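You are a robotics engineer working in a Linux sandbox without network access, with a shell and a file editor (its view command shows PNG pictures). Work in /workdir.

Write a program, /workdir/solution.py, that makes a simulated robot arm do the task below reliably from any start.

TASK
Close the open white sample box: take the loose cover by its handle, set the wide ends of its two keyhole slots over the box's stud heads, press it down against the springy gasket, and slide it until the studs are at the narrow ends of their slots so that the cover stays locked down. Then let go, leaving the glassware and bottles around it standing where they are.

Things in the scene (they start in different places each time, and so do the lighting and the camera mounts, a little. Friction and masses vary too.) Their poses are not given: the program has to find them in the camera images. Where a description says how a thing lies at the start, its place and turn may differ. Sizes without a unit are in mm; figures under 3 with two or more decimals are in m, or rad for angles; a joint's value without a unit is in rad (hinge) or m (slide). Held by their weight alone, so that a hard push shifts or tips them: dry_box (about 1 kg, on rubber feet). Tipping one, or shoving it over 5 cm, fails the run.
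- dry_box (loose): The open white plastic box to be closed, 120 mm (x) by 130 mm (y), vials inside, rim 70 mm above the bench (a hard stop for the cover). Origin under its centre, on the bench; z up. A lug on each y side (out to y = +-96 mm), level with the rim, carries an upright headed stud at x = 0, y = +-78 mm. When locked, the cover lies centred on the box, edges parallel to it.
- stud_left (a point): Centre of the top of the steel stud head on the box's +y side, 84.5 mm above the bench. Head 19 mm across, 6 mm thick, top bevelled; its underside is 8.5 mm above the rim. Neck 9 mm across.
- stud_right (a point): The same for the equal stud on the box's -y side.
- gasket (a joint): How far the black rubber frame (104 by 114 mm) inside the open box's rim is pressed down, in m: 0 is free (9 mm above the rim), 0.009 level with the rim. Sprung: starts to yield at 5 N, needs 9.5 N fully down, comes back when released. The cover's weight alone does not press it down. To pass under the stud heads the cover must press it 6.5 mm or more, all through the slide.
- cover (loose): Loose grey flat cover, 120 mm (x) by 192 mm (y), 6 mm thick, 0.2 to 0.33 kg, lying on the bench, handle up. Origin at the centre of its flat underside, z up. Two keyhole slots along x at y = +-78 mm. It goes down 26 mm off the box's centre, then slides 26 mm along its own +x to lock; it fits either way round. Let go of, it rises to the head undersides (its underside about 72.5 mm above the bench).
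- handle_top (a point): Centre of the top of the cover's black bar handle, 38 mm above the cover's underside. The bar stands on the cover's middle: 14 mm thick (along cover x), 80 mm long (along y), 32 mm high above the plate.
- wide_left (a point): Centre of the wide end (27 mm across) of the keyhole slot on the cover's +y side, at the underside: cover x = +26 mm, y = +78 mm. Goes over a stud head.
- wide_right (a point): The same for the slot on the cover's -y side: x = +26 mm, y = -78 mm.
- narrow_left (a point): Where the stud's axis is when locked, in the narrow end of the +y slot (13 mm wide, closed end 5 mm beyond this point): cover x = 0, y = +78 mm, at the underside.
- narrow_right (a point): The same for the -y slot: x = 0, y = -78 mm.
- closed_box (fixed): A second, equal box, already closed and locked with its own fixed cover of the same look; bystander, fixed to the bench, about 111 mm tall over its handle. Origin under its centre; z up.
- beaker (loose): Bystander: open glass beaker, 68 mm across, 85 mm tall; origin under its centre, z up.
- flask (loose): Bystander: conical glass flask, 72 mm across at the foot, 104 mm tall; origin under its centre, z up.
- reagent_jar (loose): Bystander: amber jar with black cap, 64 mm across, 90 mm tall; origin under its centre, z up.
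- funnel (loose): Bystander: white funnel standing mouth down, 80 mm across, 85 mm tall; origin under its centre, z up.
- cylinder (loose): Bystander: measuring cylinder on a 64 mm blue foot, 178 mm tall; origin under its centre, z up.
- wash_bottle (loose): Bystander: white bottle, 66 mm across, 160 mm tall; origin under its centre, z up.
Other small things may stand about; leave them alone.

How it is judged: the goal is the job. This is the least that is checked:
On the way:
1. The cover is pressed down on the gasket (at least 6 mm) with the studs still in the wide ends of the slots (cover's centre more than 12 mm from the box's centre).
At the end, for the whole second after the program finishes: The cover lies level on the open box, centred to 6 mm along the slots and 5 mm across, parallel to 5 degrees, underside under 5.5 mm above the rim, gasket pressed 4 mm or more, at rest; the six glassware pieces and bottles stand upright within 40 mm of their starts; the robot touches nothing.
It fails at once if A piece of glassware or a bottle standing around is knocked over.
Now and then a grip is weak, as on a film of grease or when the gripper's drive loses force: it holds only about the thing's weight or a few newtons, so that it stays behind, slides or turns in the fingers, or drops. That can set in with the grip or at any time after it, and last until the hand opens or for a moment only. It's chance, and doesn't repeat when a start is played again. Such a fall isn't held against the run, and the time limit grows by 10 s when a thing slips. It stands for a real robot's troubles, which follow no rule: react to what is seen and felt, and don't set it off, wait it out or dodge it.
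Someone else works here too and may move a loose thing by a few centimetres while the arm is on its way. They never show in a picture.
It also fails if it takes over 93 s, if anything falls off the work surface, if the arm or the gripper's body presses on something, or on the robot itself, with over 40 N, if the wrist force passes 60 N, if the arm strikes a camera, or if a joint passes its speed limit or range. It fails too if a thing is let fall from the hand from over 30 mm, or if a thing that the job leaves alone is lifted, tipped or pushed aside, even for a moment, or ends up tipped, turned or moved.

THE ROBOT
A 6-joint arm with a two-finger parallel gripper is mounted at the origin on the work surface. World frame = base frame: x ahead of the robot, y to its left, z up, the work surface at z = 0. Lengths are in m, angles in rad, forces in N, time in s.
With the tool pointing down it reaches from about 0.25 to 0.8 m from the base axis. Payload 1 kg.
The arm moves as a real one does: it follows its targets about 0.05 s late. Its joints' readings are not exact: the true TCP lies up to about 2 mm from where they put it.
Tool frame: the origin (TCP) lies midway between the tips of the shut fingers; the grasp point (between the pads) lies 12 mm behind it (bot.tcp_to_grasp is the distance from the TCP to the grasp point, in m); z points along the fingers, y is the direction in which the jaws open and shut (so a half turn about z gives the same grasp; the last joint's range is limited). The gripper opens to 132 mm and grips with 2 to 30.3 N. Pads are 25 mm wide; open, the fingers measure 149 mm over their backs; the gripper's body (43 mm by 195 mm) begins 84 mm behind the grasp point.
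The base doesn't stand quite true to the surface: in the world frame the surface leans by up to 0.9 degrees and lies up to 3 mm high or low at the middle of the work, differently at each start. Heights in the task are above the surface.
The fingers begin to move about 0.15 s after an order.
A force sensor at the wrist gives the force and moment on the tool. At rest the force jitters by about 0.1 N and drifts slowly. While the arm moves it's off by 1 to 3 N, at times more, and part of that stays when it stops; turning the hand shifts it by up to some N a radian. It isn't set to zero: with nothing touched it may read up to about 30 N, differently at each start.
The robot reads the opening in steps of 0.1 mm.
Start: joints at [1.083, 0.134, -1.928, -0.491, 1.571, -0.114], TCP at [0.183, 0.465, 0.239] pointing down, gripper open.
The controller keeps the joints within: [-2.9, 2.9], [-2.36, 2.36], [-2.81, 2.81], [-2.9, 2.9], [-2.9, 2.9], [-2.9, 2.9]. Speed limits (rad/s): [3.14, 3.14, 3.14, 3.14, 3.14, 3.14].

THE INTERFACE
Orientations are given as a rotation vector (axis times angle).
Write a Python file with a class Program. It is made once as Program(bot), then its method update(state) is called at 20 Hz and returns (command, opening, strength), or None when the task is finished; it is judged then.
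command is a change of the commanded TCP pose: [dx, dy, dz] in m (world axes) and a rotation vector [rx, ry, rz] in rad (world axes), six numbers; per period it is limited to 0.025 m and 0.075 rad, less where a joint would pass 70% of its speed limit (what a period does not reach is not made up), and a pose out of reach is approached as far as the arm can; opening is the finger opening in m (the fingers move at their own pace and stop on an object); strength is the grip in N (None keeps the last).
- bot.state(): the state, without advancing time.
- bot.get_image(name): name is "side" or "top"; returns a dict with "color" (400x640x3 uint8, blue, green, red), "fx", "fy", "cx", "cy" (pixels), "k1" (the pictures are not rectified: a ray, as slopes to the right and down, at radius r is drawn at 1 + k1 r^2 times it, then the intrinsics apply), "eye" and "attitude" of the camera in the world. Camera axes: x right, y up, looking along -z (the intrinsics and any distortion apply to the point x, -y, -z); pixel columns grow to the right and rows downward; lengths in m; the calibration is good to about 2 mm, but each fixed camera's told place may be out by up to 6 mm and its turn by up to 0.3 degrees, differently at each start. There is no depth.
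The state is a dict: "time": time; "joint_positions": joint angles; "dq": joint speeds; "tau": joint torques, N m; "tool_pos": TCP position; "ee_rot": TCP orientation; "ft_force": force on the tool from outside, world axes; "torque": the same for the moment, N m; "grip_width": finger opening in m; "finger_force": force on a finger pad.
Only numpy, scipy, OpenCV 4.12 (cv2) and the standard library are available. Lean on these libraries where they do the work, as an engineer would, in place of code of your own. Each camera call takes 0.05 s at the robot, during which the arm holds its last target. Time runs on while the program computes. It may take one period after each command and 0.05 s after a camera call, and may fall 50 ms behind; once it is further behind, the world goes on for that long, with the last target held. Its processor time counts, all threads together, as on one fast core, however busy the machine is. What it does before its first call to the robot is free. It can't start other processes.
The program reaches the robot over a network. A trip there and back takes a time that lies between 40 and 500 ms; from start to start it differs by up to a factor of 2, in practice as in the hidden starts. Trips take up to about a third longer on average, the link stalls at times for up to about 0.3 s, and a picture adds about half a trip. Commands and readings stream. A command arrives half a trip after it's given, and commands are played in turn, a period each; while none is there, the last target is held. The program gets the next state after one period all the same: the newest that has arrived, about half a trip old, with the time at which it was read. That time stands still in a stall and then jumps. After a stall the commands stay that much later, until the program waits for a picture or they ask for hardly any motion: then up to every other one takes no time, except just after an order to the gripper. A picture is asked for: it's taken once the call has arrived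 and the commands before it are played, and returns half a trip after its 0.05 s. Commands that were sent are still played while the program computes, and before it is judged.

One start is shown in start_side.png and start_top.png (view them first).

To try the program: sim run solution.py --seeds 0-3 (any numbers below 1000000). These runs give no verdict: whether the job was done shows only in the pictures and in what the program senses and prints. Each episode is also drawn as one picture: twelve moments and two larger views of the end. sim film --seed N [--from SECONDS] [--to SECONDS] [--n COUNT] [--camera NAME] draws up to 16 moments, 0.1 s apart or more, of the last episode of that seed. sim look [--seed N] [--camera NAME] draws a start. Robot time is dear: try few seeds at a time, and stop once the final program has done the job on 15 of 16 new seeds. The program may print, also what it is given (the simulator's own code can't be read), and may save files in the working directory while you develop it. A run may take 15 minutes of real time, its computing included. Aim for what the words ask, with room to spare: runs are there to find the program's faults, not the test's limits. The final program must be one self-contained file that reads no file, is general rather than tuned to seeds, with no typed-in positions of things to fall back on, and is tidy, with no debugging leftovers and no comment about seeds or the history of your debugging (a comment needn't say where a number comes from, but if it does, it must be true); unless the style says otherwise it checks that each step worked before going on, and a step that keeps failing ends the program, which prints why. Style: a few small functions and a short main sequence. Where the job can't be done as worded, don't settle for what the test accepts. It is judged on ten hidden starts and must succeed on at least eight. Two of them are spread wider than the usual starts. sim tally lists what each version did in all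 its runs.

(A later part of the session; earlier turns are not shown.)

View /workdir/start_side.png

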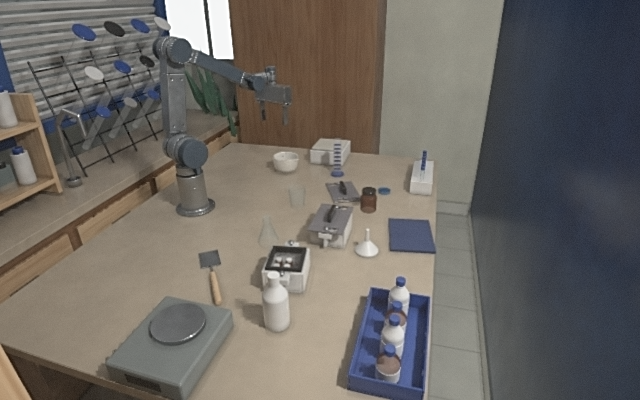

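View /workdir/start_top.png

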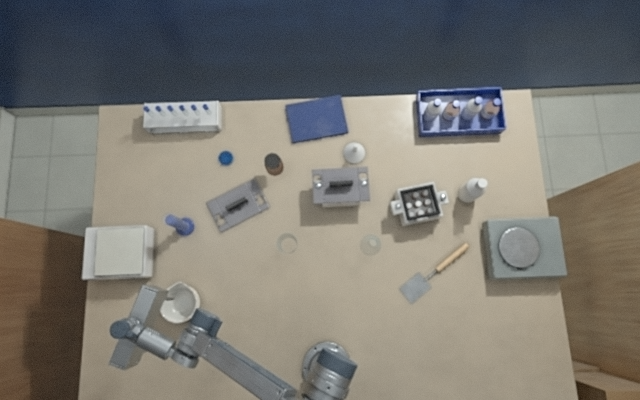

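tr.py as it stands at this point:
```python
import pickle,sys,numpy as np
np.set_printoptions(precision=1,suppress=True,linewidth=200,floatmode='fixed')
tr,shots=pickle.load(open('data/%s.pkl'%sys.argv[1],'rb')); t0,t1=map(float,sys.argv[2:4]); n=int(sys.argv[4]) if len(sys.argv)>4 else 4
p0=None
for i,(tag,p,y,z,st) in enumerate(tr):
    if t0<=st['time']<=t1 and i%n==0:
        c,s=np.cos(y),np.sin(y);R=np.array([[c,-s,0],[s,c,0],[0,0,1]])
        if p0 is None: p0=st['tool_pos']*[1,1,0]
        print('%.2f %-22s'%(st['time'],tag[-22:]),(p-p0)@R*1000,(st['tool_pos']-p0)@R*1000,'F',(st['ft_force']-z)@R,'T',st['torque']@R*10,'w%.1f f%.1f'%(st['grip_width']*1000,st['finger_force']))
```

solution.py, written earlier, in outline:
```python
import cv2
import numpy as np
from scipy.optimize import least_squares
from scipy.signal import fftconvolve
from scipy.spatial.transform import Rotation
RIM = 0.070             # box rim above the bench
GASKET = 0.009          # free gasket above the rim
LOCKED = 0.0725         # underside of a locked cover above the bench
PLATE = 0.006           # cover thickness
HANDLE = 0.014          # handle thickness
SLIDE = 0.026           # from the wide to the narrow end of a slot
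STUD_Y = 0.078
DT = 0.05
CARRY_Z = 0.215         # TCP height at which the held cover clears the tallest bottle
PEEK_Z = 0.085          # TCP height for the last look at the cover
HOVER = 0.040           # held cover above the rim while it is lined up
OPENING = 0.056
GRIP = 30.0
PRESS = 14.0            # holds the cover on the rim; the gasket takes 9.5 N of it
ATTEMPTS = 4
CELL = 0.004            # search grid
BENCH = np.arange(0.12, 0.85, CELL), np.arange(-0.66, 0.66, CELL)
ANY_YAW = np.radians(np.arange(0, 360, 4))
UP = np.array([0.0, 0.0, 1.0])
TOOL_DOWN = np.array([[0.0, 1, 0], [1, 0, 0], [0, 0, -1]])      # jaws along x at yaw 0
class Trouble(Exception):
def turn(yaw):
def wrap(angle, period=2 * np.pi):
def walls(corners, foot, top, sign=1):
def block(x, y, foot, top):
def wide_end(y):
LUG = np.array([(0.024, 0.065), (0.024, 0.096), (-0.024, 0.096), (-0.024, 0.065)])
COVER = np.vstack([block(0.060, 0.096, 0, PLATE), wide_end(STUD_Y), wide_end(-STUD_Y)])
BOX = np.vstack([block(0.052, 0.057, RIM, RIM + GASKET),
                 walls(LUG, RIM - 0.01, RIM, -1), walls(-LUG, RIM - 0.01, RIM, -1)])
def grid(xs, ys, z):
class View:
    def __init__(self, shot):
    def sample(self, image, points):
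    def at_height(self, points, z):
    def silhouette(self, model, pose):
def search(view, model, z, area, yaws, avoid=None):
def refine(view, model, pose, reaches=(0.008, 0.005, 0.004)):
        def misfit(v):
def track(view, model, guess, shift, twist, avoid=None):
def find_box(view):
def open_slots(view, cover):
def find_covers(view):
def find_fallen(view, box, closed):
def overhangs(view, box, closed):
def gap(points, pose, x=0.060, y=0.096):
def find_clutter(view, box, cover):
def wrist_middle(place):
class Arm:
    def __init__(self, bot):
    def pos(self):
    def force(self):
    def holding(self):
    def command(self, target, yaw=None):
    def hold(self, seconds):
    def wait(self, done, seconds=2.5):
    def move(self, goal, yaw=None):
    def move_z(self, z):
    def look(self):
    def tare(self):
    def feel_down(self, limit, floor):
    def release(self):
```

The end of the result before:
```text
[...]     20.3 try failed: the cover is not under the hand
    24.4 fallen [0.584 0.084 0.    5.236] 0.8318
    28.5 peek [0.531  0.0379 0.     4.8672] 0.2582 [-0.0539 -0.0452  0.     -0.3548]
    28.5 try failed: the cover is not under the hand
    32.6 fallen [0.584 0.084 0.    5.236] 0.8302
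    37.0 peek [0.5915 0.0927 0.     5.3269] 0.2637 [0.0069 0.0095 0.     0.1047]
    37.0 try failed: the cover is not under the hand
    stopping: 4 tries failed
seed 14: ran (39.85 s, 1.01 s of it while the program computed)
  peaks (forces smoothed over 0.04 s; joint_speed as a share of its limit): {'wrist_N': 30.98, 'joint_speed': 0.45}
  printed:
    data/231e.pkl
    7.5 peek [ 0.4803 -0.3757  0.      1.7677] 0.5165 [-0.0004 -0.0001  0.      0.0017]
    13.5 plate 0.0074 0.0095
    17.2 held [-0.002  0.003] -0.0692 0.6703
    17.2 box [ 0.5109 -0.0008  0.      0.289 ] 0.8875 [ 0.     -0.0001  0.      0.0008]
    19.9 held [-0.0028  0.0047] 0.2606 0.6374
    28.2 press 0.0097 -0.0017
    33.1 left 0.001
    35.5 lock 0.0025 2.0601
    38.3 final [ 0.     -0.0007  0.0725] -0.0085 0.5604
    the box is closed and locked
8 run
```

```bash
cd /workdir; python3 tr.py a337 23 32 5; echo;  python3 tr.py 21ec 33.8 42 5; echo; python3 tr.py 4b96 26.3 34.5 5
python3 - <<'E'
import pickle,cv2,numpy as np,sys
sys.path.insert(0,'/workdir')
from solution import *
T=[]
for f,idx,c in (('5a9e',(1,2,3),(.624,-.06)),('1034',(1,4,5),(.584,.084)),('a337',(0,2,3,4),(.574,-.315)),('21ec',(2,3,4),(.5245,.233)),('4b96',(2,4),(.604,-.249))):
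    tr,sh=pickle.load(open('data/%s.pkl'%f,'rb'))
    for i in idx:
        v=View(sh[i][0]); g=grid(c[0]-np.arange(-.19,.19,.001),c[1]-np.arange(-.19,.19,.001),.075 if f in('a337','21ec','4b96') else 0)
        T.append(v.sample(sh[i][0]['color'],g))
cv2.imwrite('z.png',np.vstack([np.hstack(T[i*5:i*5+5]) for i in range(3)]))
E
```

View /workdir/z.png

```text
23.18 lock/press/feel_down   [ 0.7  0.2 79.2] [ 0.0  0.0 83.7] F [-0.2  0.3  8.0] T [1.9 0.9 3.9] w13.9 f30.0
23.40 lock/press/feel_down   [ 0.7  0.2 77.9] [-0.0  0.0 82.4] F [0.5 0.4 8.7] T [ 1.9 -0.1  4.2] w13.9 f30.0
23.68 lock/press/move_z/move [ 0.7  0.2 78.4] [-0.3  0.2 81.3] F [ 5.4 -0.2 14.5] T [ 0.1 -8.9  4.8] w13.9 f30.0
23.95 lock/press/hold        [ 0.7  0.2 79.9] [-1.1  0.4 81.2] F [ 6.4 -1.8 18.5] T [ -2.1 -10.6   4.6] w13.9 f30.0
24.20 lock/press/hold        [ 0.7  0.2 79.9] [-1.2  0.4 81.1] F [ 4.4 -1.0 19.3] T [-0.7 -6.6  4.5] w13.9 f30.0
24.42 lock/slide             [ 1.9  0.2 80.0] [-1.2  0.4 81.1] F [ 4.1 -0.9 19.4] T [-0.4 -6.0  4.5] w13.9 f30.0
24.72 lock/slide             [ 3.9  0.2 80.2] [-1.2  0.4 81.1] F [ 4.0 -0.9 19.5] T [-0.4 -6.0  4.4] w13.9 f30.0
24.90 lock/slide             [ 5.9  0.2 80.4] [-1.1  0.4 81.2] F [-1.9  0.8 15.7] T [3.3 5.6 4.5] w13.9 f30.0
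25.17 lock/slide             [ 7.9  0.2 80.3] [ 0.4 -0.1 81.2] F [-5.0  0.8 13.1] T [ 3.8 11.2  3.4] w13.9 f30.0
25.47 lock/slide             [ 9.9  0.2 80.3] [ 2.8 -0.9 81.2] F [-4.9  1.1 13.1] T [ 3.9 11.3  3.4] w13.9 f30.0
25.70 lock/slide             [11.9  0.2 80.3] [ 4.5 -1.4 81.2] F [-5.0  1.0 13.1] T [ 4.2 11.6  3.4] w13.9 f30.0
25.93 lock/slide             [13.9  0.2 80.2] [ 6.2 -1.8 81.2] F [-5.3 -0.1 13.0] T [ 2.3 12.2  3.6] w13.9 f30.0
26.18 lock/slide             [15.9  0.2 80.2] [ 8.2 -1.9 81.1] F [-5.7 -0.3 13.2] T [ 1.8 12.4  3.6] w13.9 f30.0
26.43 lock/slide             [17.9  0.2 80.2] [10.1 -2.0 81.1] F [-5.7 -0.3 12.9] T [ 1.4 12.5  3.7] w13.9 f30.0
26.68 lock/slide             [19.9  0.2 80.1] [11.9 -1.9 81.1] F [-8.0  0.3 11.8] T [ 2.4 16.6  5.2] w13.9 f30.0
26.93 lock/slide             [21.9  0.2 80.0] [13.7 -2.0 81.1] F [-8.3  0.2 11.8] T [ 2.1 17.0  4.6] w13.9 f30.0
27.20 lock/slide             [23.9  0.2 79.9] [15.9 -2.1 81.1] F [-8.2 -0.2 11.6] T [ 1.8 17.0  4.5] w13.9 f30.0
27.47 lock/slide             [25.9  0.2 79.8] [17.9 -2.1 81.1] F [-8.5 -0.2 11.7] T [ 1.6 17.1  4.5] w13.9 f30.0
27.72 lock/slide             [27.6  0.2 79.7] [19.9 -2.1 81.1] F [-8.2 -0.1 11.8] T [ 1.4 17.0  4.7] w13.9 f30.0
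27.92 lock/slide             [28.9  0.2 79.7] [21.4 -2.1 81.0] F [-8.2 -0.0 12.2] T [ 1.4 16.9  4.6] w13.9 f30.0
28.22 lock/slide             [29.8  0.2 79.6] [23.4 -2.1 81.0] F [-8.5 -0.3 12.3] T [ 1.1 17.1  4.4] w13.9 f30.0
28.46 lock/slide             [30.4  0.2 79.5] [24.6 -2.1 81.0] F [-8.7 -0.2 12.5] T [ 1.0 17.1  4.4] w13.9 f30.0
28.68 lock/slide             [30.9  0.2 79.5] [25.3 -2.1 81.0] F [-8.7 -0.2 12.6] T [ 1.1 17.0  4.5] w13.9 f30.0
28.95 lock/slide/move        [26.5  0.2 79.5] [25.9 -2.1 81.0] F [-8.8 -0.4 12.5] T [ 0.9 17.1  4.5] w13.9 f30.0
29.08 lock/release/wait      [25.8  0.2 79.5] [26.2 -2.1 81.0] F [-8.6 -0.5 12.6] T [ 0.9 17.1  4.5] w13.9 f30.0
29.47 lock/release/wait      [25.8  0.2 79.5] [26.5 -2.1 81.0] F [-5.9 -0.7  8.9] T [ 1.4 12.9  4.7] w13.9 f30.0
29.71 lock/release/wait      [25.8  0.2 79.5] [25.3 -1.6 80.9] F [ 6.0 -2.1 16.8] T [-1.1 -7.9  4.4] w13.9 f30.1
29.95 lock/stays_down        [25.8  0.2 80.0] [26.2 -1.2 79.9] F [ 6.3 -0.4 16.1] T [  4.7 -10.6   3.8] w38.5 f6.9
30.22 lock/stays_down        [25.8  0.2 82.5] [26.2 -1.2 80.0] F [ 6.5 -0.4 16.4] T [  4.7 -10.7   3.7] w39.9 f7.0
30.46 lock/stays_down        [25.8  0.2 85.0] [26.2 -1.2 79.9] F [ 6.7 -0.3 16.3] T [  4.7 -10.8   3.8] w39.9 f7.0
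30.71 lock/stays_down        [25.8  0.2 87.5] [26.3 -1.3 80.0] F [ 2.5  0.7 14.4] T [ 7.0 -3.2  3.5] w40.0 f6.0
30.93 lock/stays_down        [25.8  0.2 90.0] [26.5 -1.3 80.8] F [-3.1  2.5  8.6] T [10.0  6.6  3.2] w40.0 f3.1
31.21 lock/stays_down        [25.8  0.2 92.5] [26.7 -1.5 83.2] F [-3.7  1.2  7.5] T [8.0 7.1 3.6] w40.0 f2.5
31.42 lock/stays_down        [25.8  0.2 95.0] [27.1 -1.6 86.0] F [-2.4  0.5  6.2] T [6.2 4.3 3.9] w40.0 f1.8
31.72 lock/stays_down        [25.8  0.2 97.5] [27.6 -1.1 90.2] F [-0.2 -0.0  2.0] T [ 4.5 -1.2  4.0] w40.0 f0.0
31.97 urvey/rise/move_z/move [ 25.8   0.2 108.3] [26.2 -0.1 95.0] F [-0.2 -0.2  2.4] T [ 4.6 -1.0  3.9] w40.0 f0.0

33.81 lock/press/feel_down   [-0.7 -0.9 70.3] [ 0.0  0.0 74.8] F [-0.6 -1.4  8.5] T [ 0.1 -4.0  0.3] w13.9 f30.1
34.02 lock/press/move_z/move [-0.7 -0.9 71.1] [ 0.0  0.0 73.9] F [-5.2 -4.9 16.4] T [-6.6  3.9  0.1] w13.9 f30.1
34.30 lock/press/hold        [-0.7 -0.9 72.4] [ 0.6  0.6 73.9] F [-6.6 -5.5 21.8] T [-9.1  7.9 -0.2] w13.9 f30.1
34.54 lock/press/hold        [-0.7 -0.9 72.4] [ 0.9  0.8 73.8] F [-7.1 -5.9 24.6] T [-10.6   9.7  -0.2] w13.9 f30.0
34.73 lock/slide             [ 0.5 -0.9 72.6] [ 0.8  0.8 73.9] F [-3.5 -2.5 22.9] T [-4.0  2.5 -0.2] w13.9 f30.0
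35.00 lock/slide             [ 2.5 -0.9 72.9] [ 0.8  0.8 73.9] F [-3.4 -2.4 22.9] T [-4.0  2.5 -0.1] w13.9 f30.0
35.31 lock/slide             [ 4.5 -1.0 73.2] [ 0.8  0.8 73.9] F [-3.0 -2.1 23.1] T [-2.9  1.4 -0.7] w13.9 f30.1
35.52 lock/slide             [ 6.5 -1.0 73.5] [ 0.8  0.8 73.9] F [-4.9 -3.8 21.2] T [-5.4  4.1 -1.6] w13.9 f30.1
35.74 lock/slide             [ 8.5 -1.1 73.7] [ 0.9  0.8 73.9] F [-4.6 -4.0 16.2] T [-4.9  2.9 -1.8] w13.9 f30.2
36.05 lock/slide             [10.5 -1.1 73.7] [ 2.3  1.1 74.0] F [-6.3 -1.9 14.3] T [-0.8  5.9  0.5] w13.9 f30.1
36.25 lock/slide             [12.5 -1.1 73.7] [ 3.6  1.3 74.0] F [-6.2 -0.7 13.5] T [0.9 5.7 0.8] w13.9 f30.1
36.55 lock/slide             [14.5 -1.1 73.7] [ 5.8  1.4 74.0] F [-6.3 -0.2 13.1] T [1.8 5.6 1.1] w13.9 f30.1
36.79 lock/slide             [16.5 -1.1 73.6] [ 7.8  1.5 74.1] F [-6.1 -0.3 13.1] T [1.9 5.5 1.1] w13.9 f30.1
37.02 lock/slide             [18.5 -1.1 73.6] [ 9.6  1.5 74.0] F [-6.4 -0.2 13.0] T [1.8 5.4 1.1] w13.9 f30.1
37.31 lock/slide             [20.5 -1.1 73.6] [11.9  1.6 74.0] F [-6.4 -0.2 13.5] T [1.8 5.5 1.2] w13.9 f30.1
37.56 lock/slide             [22.5 -1.1 73.5] [13.9  1.6 74.0] F [-6.5 -0.1 13.4] T [1.8 5.6 1.1] w13.9 f30.1
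37.79 lock/slide             [24.5 -1.1 73.5] [15.8  1.7 74.0] F [-6.4 -0.1 13.5] T [1.8 5.8 1.1] w13.9 f30.1
38.06 lock/slide             [26.4 -1.1 73.5] [18.0  1.7 74.1] F [-6.6 -0.1 13.7] T [1.9 5.7 1.0] w13.9 f30.1
38.26 lock/slide             [27.8 -1.1 73.5] [19.6  1.7 74.1] F [-6.5  0.0 13.5] T [1.9 5.7 1.0] w13.9 f30.1
38.54 lock/slide             [28.8 -1.1 73.5] [21.8  1.7 74.1] F [-6.6 -0.2 13.8] T [1.7 5.8 1.0] w13.9 f30.1
38.82 lock/slide             [29.4 -1.1 73.5] [23.5  1.8 74.1] F [-6.4 -0.1 13.9] T [1.7 5.9 0.9] w13.9 f30.1
39.03 lock/slide/move        [29.0 -1.1 73.5] [24.4  1.8 74.1] F [-6.4 -0.2 13.9] T [1.7 5.8 0.9] w13.9 f30.1
39.29 lock/release/wait      [24.4 -1.1 73.5] [25.3  1.8 74.1] F [-6.4 -0.1 14.2] T [1.7 6.0 0.9] w13.9 f30.1
39.57 lock/release/wait      [24.4 -1.1 73.5] [25.6  1.8 74.1] F [-4.0  2.1 15.1] T [5.7 1.3 1.6] w13.9 f30.1
39.78 lock/release/wait      [24.4 -1.1 73.5] [25.0  1.1 73.4] F [-2.5 -0.1  7.0] T [0.1 5.3 0.8] w15.6 f2.7
40.02 lock/stays_down        [24.4 -1.1 74.0] [22.1  1.0 72.2] F [-13.4  -1.0  21.4] T [-2.9 21.2 -0.0] w39.6 f9.5
40.26 lock/stays_down        [24.4 -1.1 76.5] [22.1  1.0 72.2] F [-13.3  -1.1  21.3] T [-3.3 21.3  0.1] w39.9 f9.6
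40.55 lock/stays_down        [24.4 -1.1 79.0] [22.0  0.9 72.3] F [-8.6  3.1 12.5] T [ 4.7 13.7  1.0] w39.9 f5.2
40.82 lock/stays_down        [24.4 -1.1 81.5] [21.8  0.6 72.9] F [-1.8  4.8  7.6] T [8.4 2.0 1.7] w40.0 f2.8
41.07 lock/stays_down        [24.4 -1.1 84.0] [21.8 -0.4 74.9] F [0.3 2.2 4.5] T [ 3.9 -1.7  1.4] w40.0 f1.3
41.31 lock/stays_down        [24.4 -1.1 86.5] [21.6 -1.1 78.6] F [ 0.0 -0.1  2.3] T [-0.5 -0.5  0.7] w40.0 f0.0
41.56 lock/stays_down        [24.4 -1.1 89.0] [23.3 -0.7 83.5] F [-0.1  0.3  2.0] T [-0.6 -0.4  0.7] w40.0 f0.0
41.80 t_box/rise/move_z/move [ 24.4  -1.1 117.0] [24.2 -0.6 86.5] F [-0.3 -0.1  1.8] T [-0.7 -0.5  0.7] w40.0 f0.0

26.51 lock/press/move_z/move [ 0.8 -0.2 73.4] [ 0.0  0.0 76.4] F [ 7.2 -1.5 16.4] T [ -6.0 -11.2   0.8] w13.9 f30.0
26.73 lock/press/hold        [ 0.8 -0.2 74.9] [-0.6  0.2 76.3] F [ 8.3 -1.6 20.2] T [ -6.4 -14.5   0.5] w13.9 f30.0
27.00 lock/press/hold        [ 0.8 -0.2 74.9] [-1.0  0.3 76.3] F [ 7.2 -1.6 22.6] T [ -6.2 -13.4   0.4] w13.9 f30.0
27.21 lock/slide             [ 2.0 -0.2 75.1] [-1.0  0.3 76.3] F [ 6.0 -1.5 22.8] T [ -5.7 -11.2   0.4] w13.9 f30.0
27.50 lock/slide             [ 4.0 -0.2 75.4] [-1.0  0.3 76.3] F [ 6.0 -1.5 22.8] T [ -5.7 -11.2   0.3] w13.9 f30.0
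27.73 lock/slide             [ 6.0 -0.2 75.6] [-0.8  0.3 76.4] F [-4.8 -0.6 14.6] T [-3.8  9.4  0.4] w13.9 f30.0
27.98 lock/slide             [ 8.0 -0.2 75.6] [ 0.9  0.3 76.4] F [-6.7  0.2 13.9] T [-2.5 12.2 -0.8] w13.9 f30.0
28.23 lock/slide             [10.0 -0.2 75.6] [ 2.7  0.4 76.4] F [-6.2 -0.0 13.5] T [-2.4 12.3 -0.7] w13.9 f30.0
28.49 lock/slide             [12.0 -0.2 75.6] [ 4.9  0.4 76.4] F [-6.3  0.1 13.8] T [-2.3 12.4 -0.7] w13.9 f30.0
28.75 lock/slide             [14.0 -0.2 75.5] [ 6.9  0.4 76.4] F [-6.5  0.2 13.6] T [-2.4 12.4 -0.7] w13.9 f30.0
29.01 lock/slide             [16.0 -0.2 75.5] [ 9.0  0.4 76.4] F [-6.4  0.4 13.4] T [-2.3 12.4 -0.8] w13.9 f30.0
29.21 lock/slide             [18.0 -0.2 75.5] [10.6  0.4 76.4] F [-6.6 -0.1 13.6] T [-2.3 12.4 -0.7] w13.9 f30.0
29.50 lock/slide             [20.0 -0.2 75.5] [12.7  0.5 76.4] F [-6.7  0.2 13.7] T [-1.8 12.6 -0.6] w13.9 f30.0
29.76 lock/slide             [22.0 -0.2 75.5] [14.8  0.5 76.4] F [-6.4  0.5 13.6] T [-2.0 12.6 -0.8] w13.9 f30.0
29.98 lock/slide             [24.0 -0.2 75.4] [16.5  0.5 76.4] F [-6.5  0.4 13.5] T [-2.1 12.8 -0.9] w13.9 f30.0
30.24 lock/slide             [26.0 -0.2 75.4] [18.4  0.5 76.3] F [-6.6  0.2 13.6] T [-2.1 12.7 -0.8] w13.9 f30.0
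30.48 lock/slide             [27.6 -0.2 75.4] [20.3  0.5 76.3] F [-6.6  0.2 13.9] T [-2.1 12.8 -0.9] w13.9 f30.0
30.75 lock/slide             [28.7 -0.2 75.4] [22.4  0.5 76.4] F [-6.2  0.2 13.7] T [-2.1 12.8 -0.8] w13.9 f30.0
30.99 lock/slide             [29.5 -0.2 75.4] [24.1  0.5 76.3] F [-6.6  0.3 13.5] T [-2.1 12.9 -0.9] w13.9 f30.0
31.23 lock/slide             [30.0 -0.2 75.3] [25.1  0.5 76.4] F [-9.0  0.5 11.9] T [-1.7 17.2  0.1] w13.9 f30.0
31.50 lock/slide/move        [29.7 -0.2 75.3] [25.8  0.5 76.4] F [-9.5  0.5 11.8] T [-1.5 18.0 -0.2] w13.9 f30.0
31.75 lock/release/wait      [25.8 -0.2 75.3] [26.3  0.5 76.4] F [-9.0  0.6 12.0] T [-1.6 16.9 -0.4] w13.9 f30.0
31.98 lock/release/wait      [25.8 -0.2 75.3] [26.7  0.5 76.4] F [-9.2  0.6 12.2] T [-1.5 17.6  0.1] w13.9 f30.0
32.24 lock/release/wait      [25.8 -0.2 75.3] [26.3  0.6 76.3] F [ 6.6 -2.2 17.2] T [-6.3 -9.0  0.2] w13.9 f30.0
32.50 lock/stays_down        [25.8 -0.2 75.8] [27.3  1.1 75.0] F [ 6.7  0.2 13.5] T [ 2.0 -9.8 -0.2] w38.5 f5.1
32.74 lock/stays_down        [25.8 -0.2 78.3] [27.3  1.1 75.0] F [ 7.0  0.4 13.7] T [ 1.9 -9.9 -0.2] w39.9 f5.2
32.98 lock/stays_down        [25.8 -0.2 80.8] [27.3  1.1 75.0] F [ 6.2  0.4 13.8] T [ 2.2 -8.9 -0.2] w39.9 f5.3
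33.24 lock/stays_down        [25.8 -0.2 83.3] [27.5  1.1 75.1] F [ 0.2  2.0 11.0] T [ 4.9  2.4 -0.7] w40.0 f3.9
33.44 lock/stays_down        [25.8 -0.2 85.8] [27.6  1.1 76.1] F [-2.9  2.4  8.3] T [ 6.3  7.2 -1.0] w40.0 f2.6
33.73 lock/stays_down        [25.8 -0.2 88.3] [29.0  0.4 78.4] F [0.1 0.2 3.1] T [ 1.7  0.9 -0.3] w40.0 f0.0
34.01 lock/stays_down        [25.8 -0.2 90.8] [26.8  0.6 84.7] F [0.1 0.0 3.1] T [ 1.8  0.9 -0.2] w40.0 f0.0
34.20 t_box/rise/move_z/move [25.8 -0.2 93.9] [26.3  0.7 87.5] F [0.1 0.2 3.3] T [ 1.8  0.8 -0.3] w40.0 f0.0
34.49 t_box/rise/move_z/move [ 25.8  -0.2 130.5] [26.0  0.4 90.8] F [ 0.2 -0.0  3.0] T [ 1.7  0.8 -0.2] w40.0 f0.0
```

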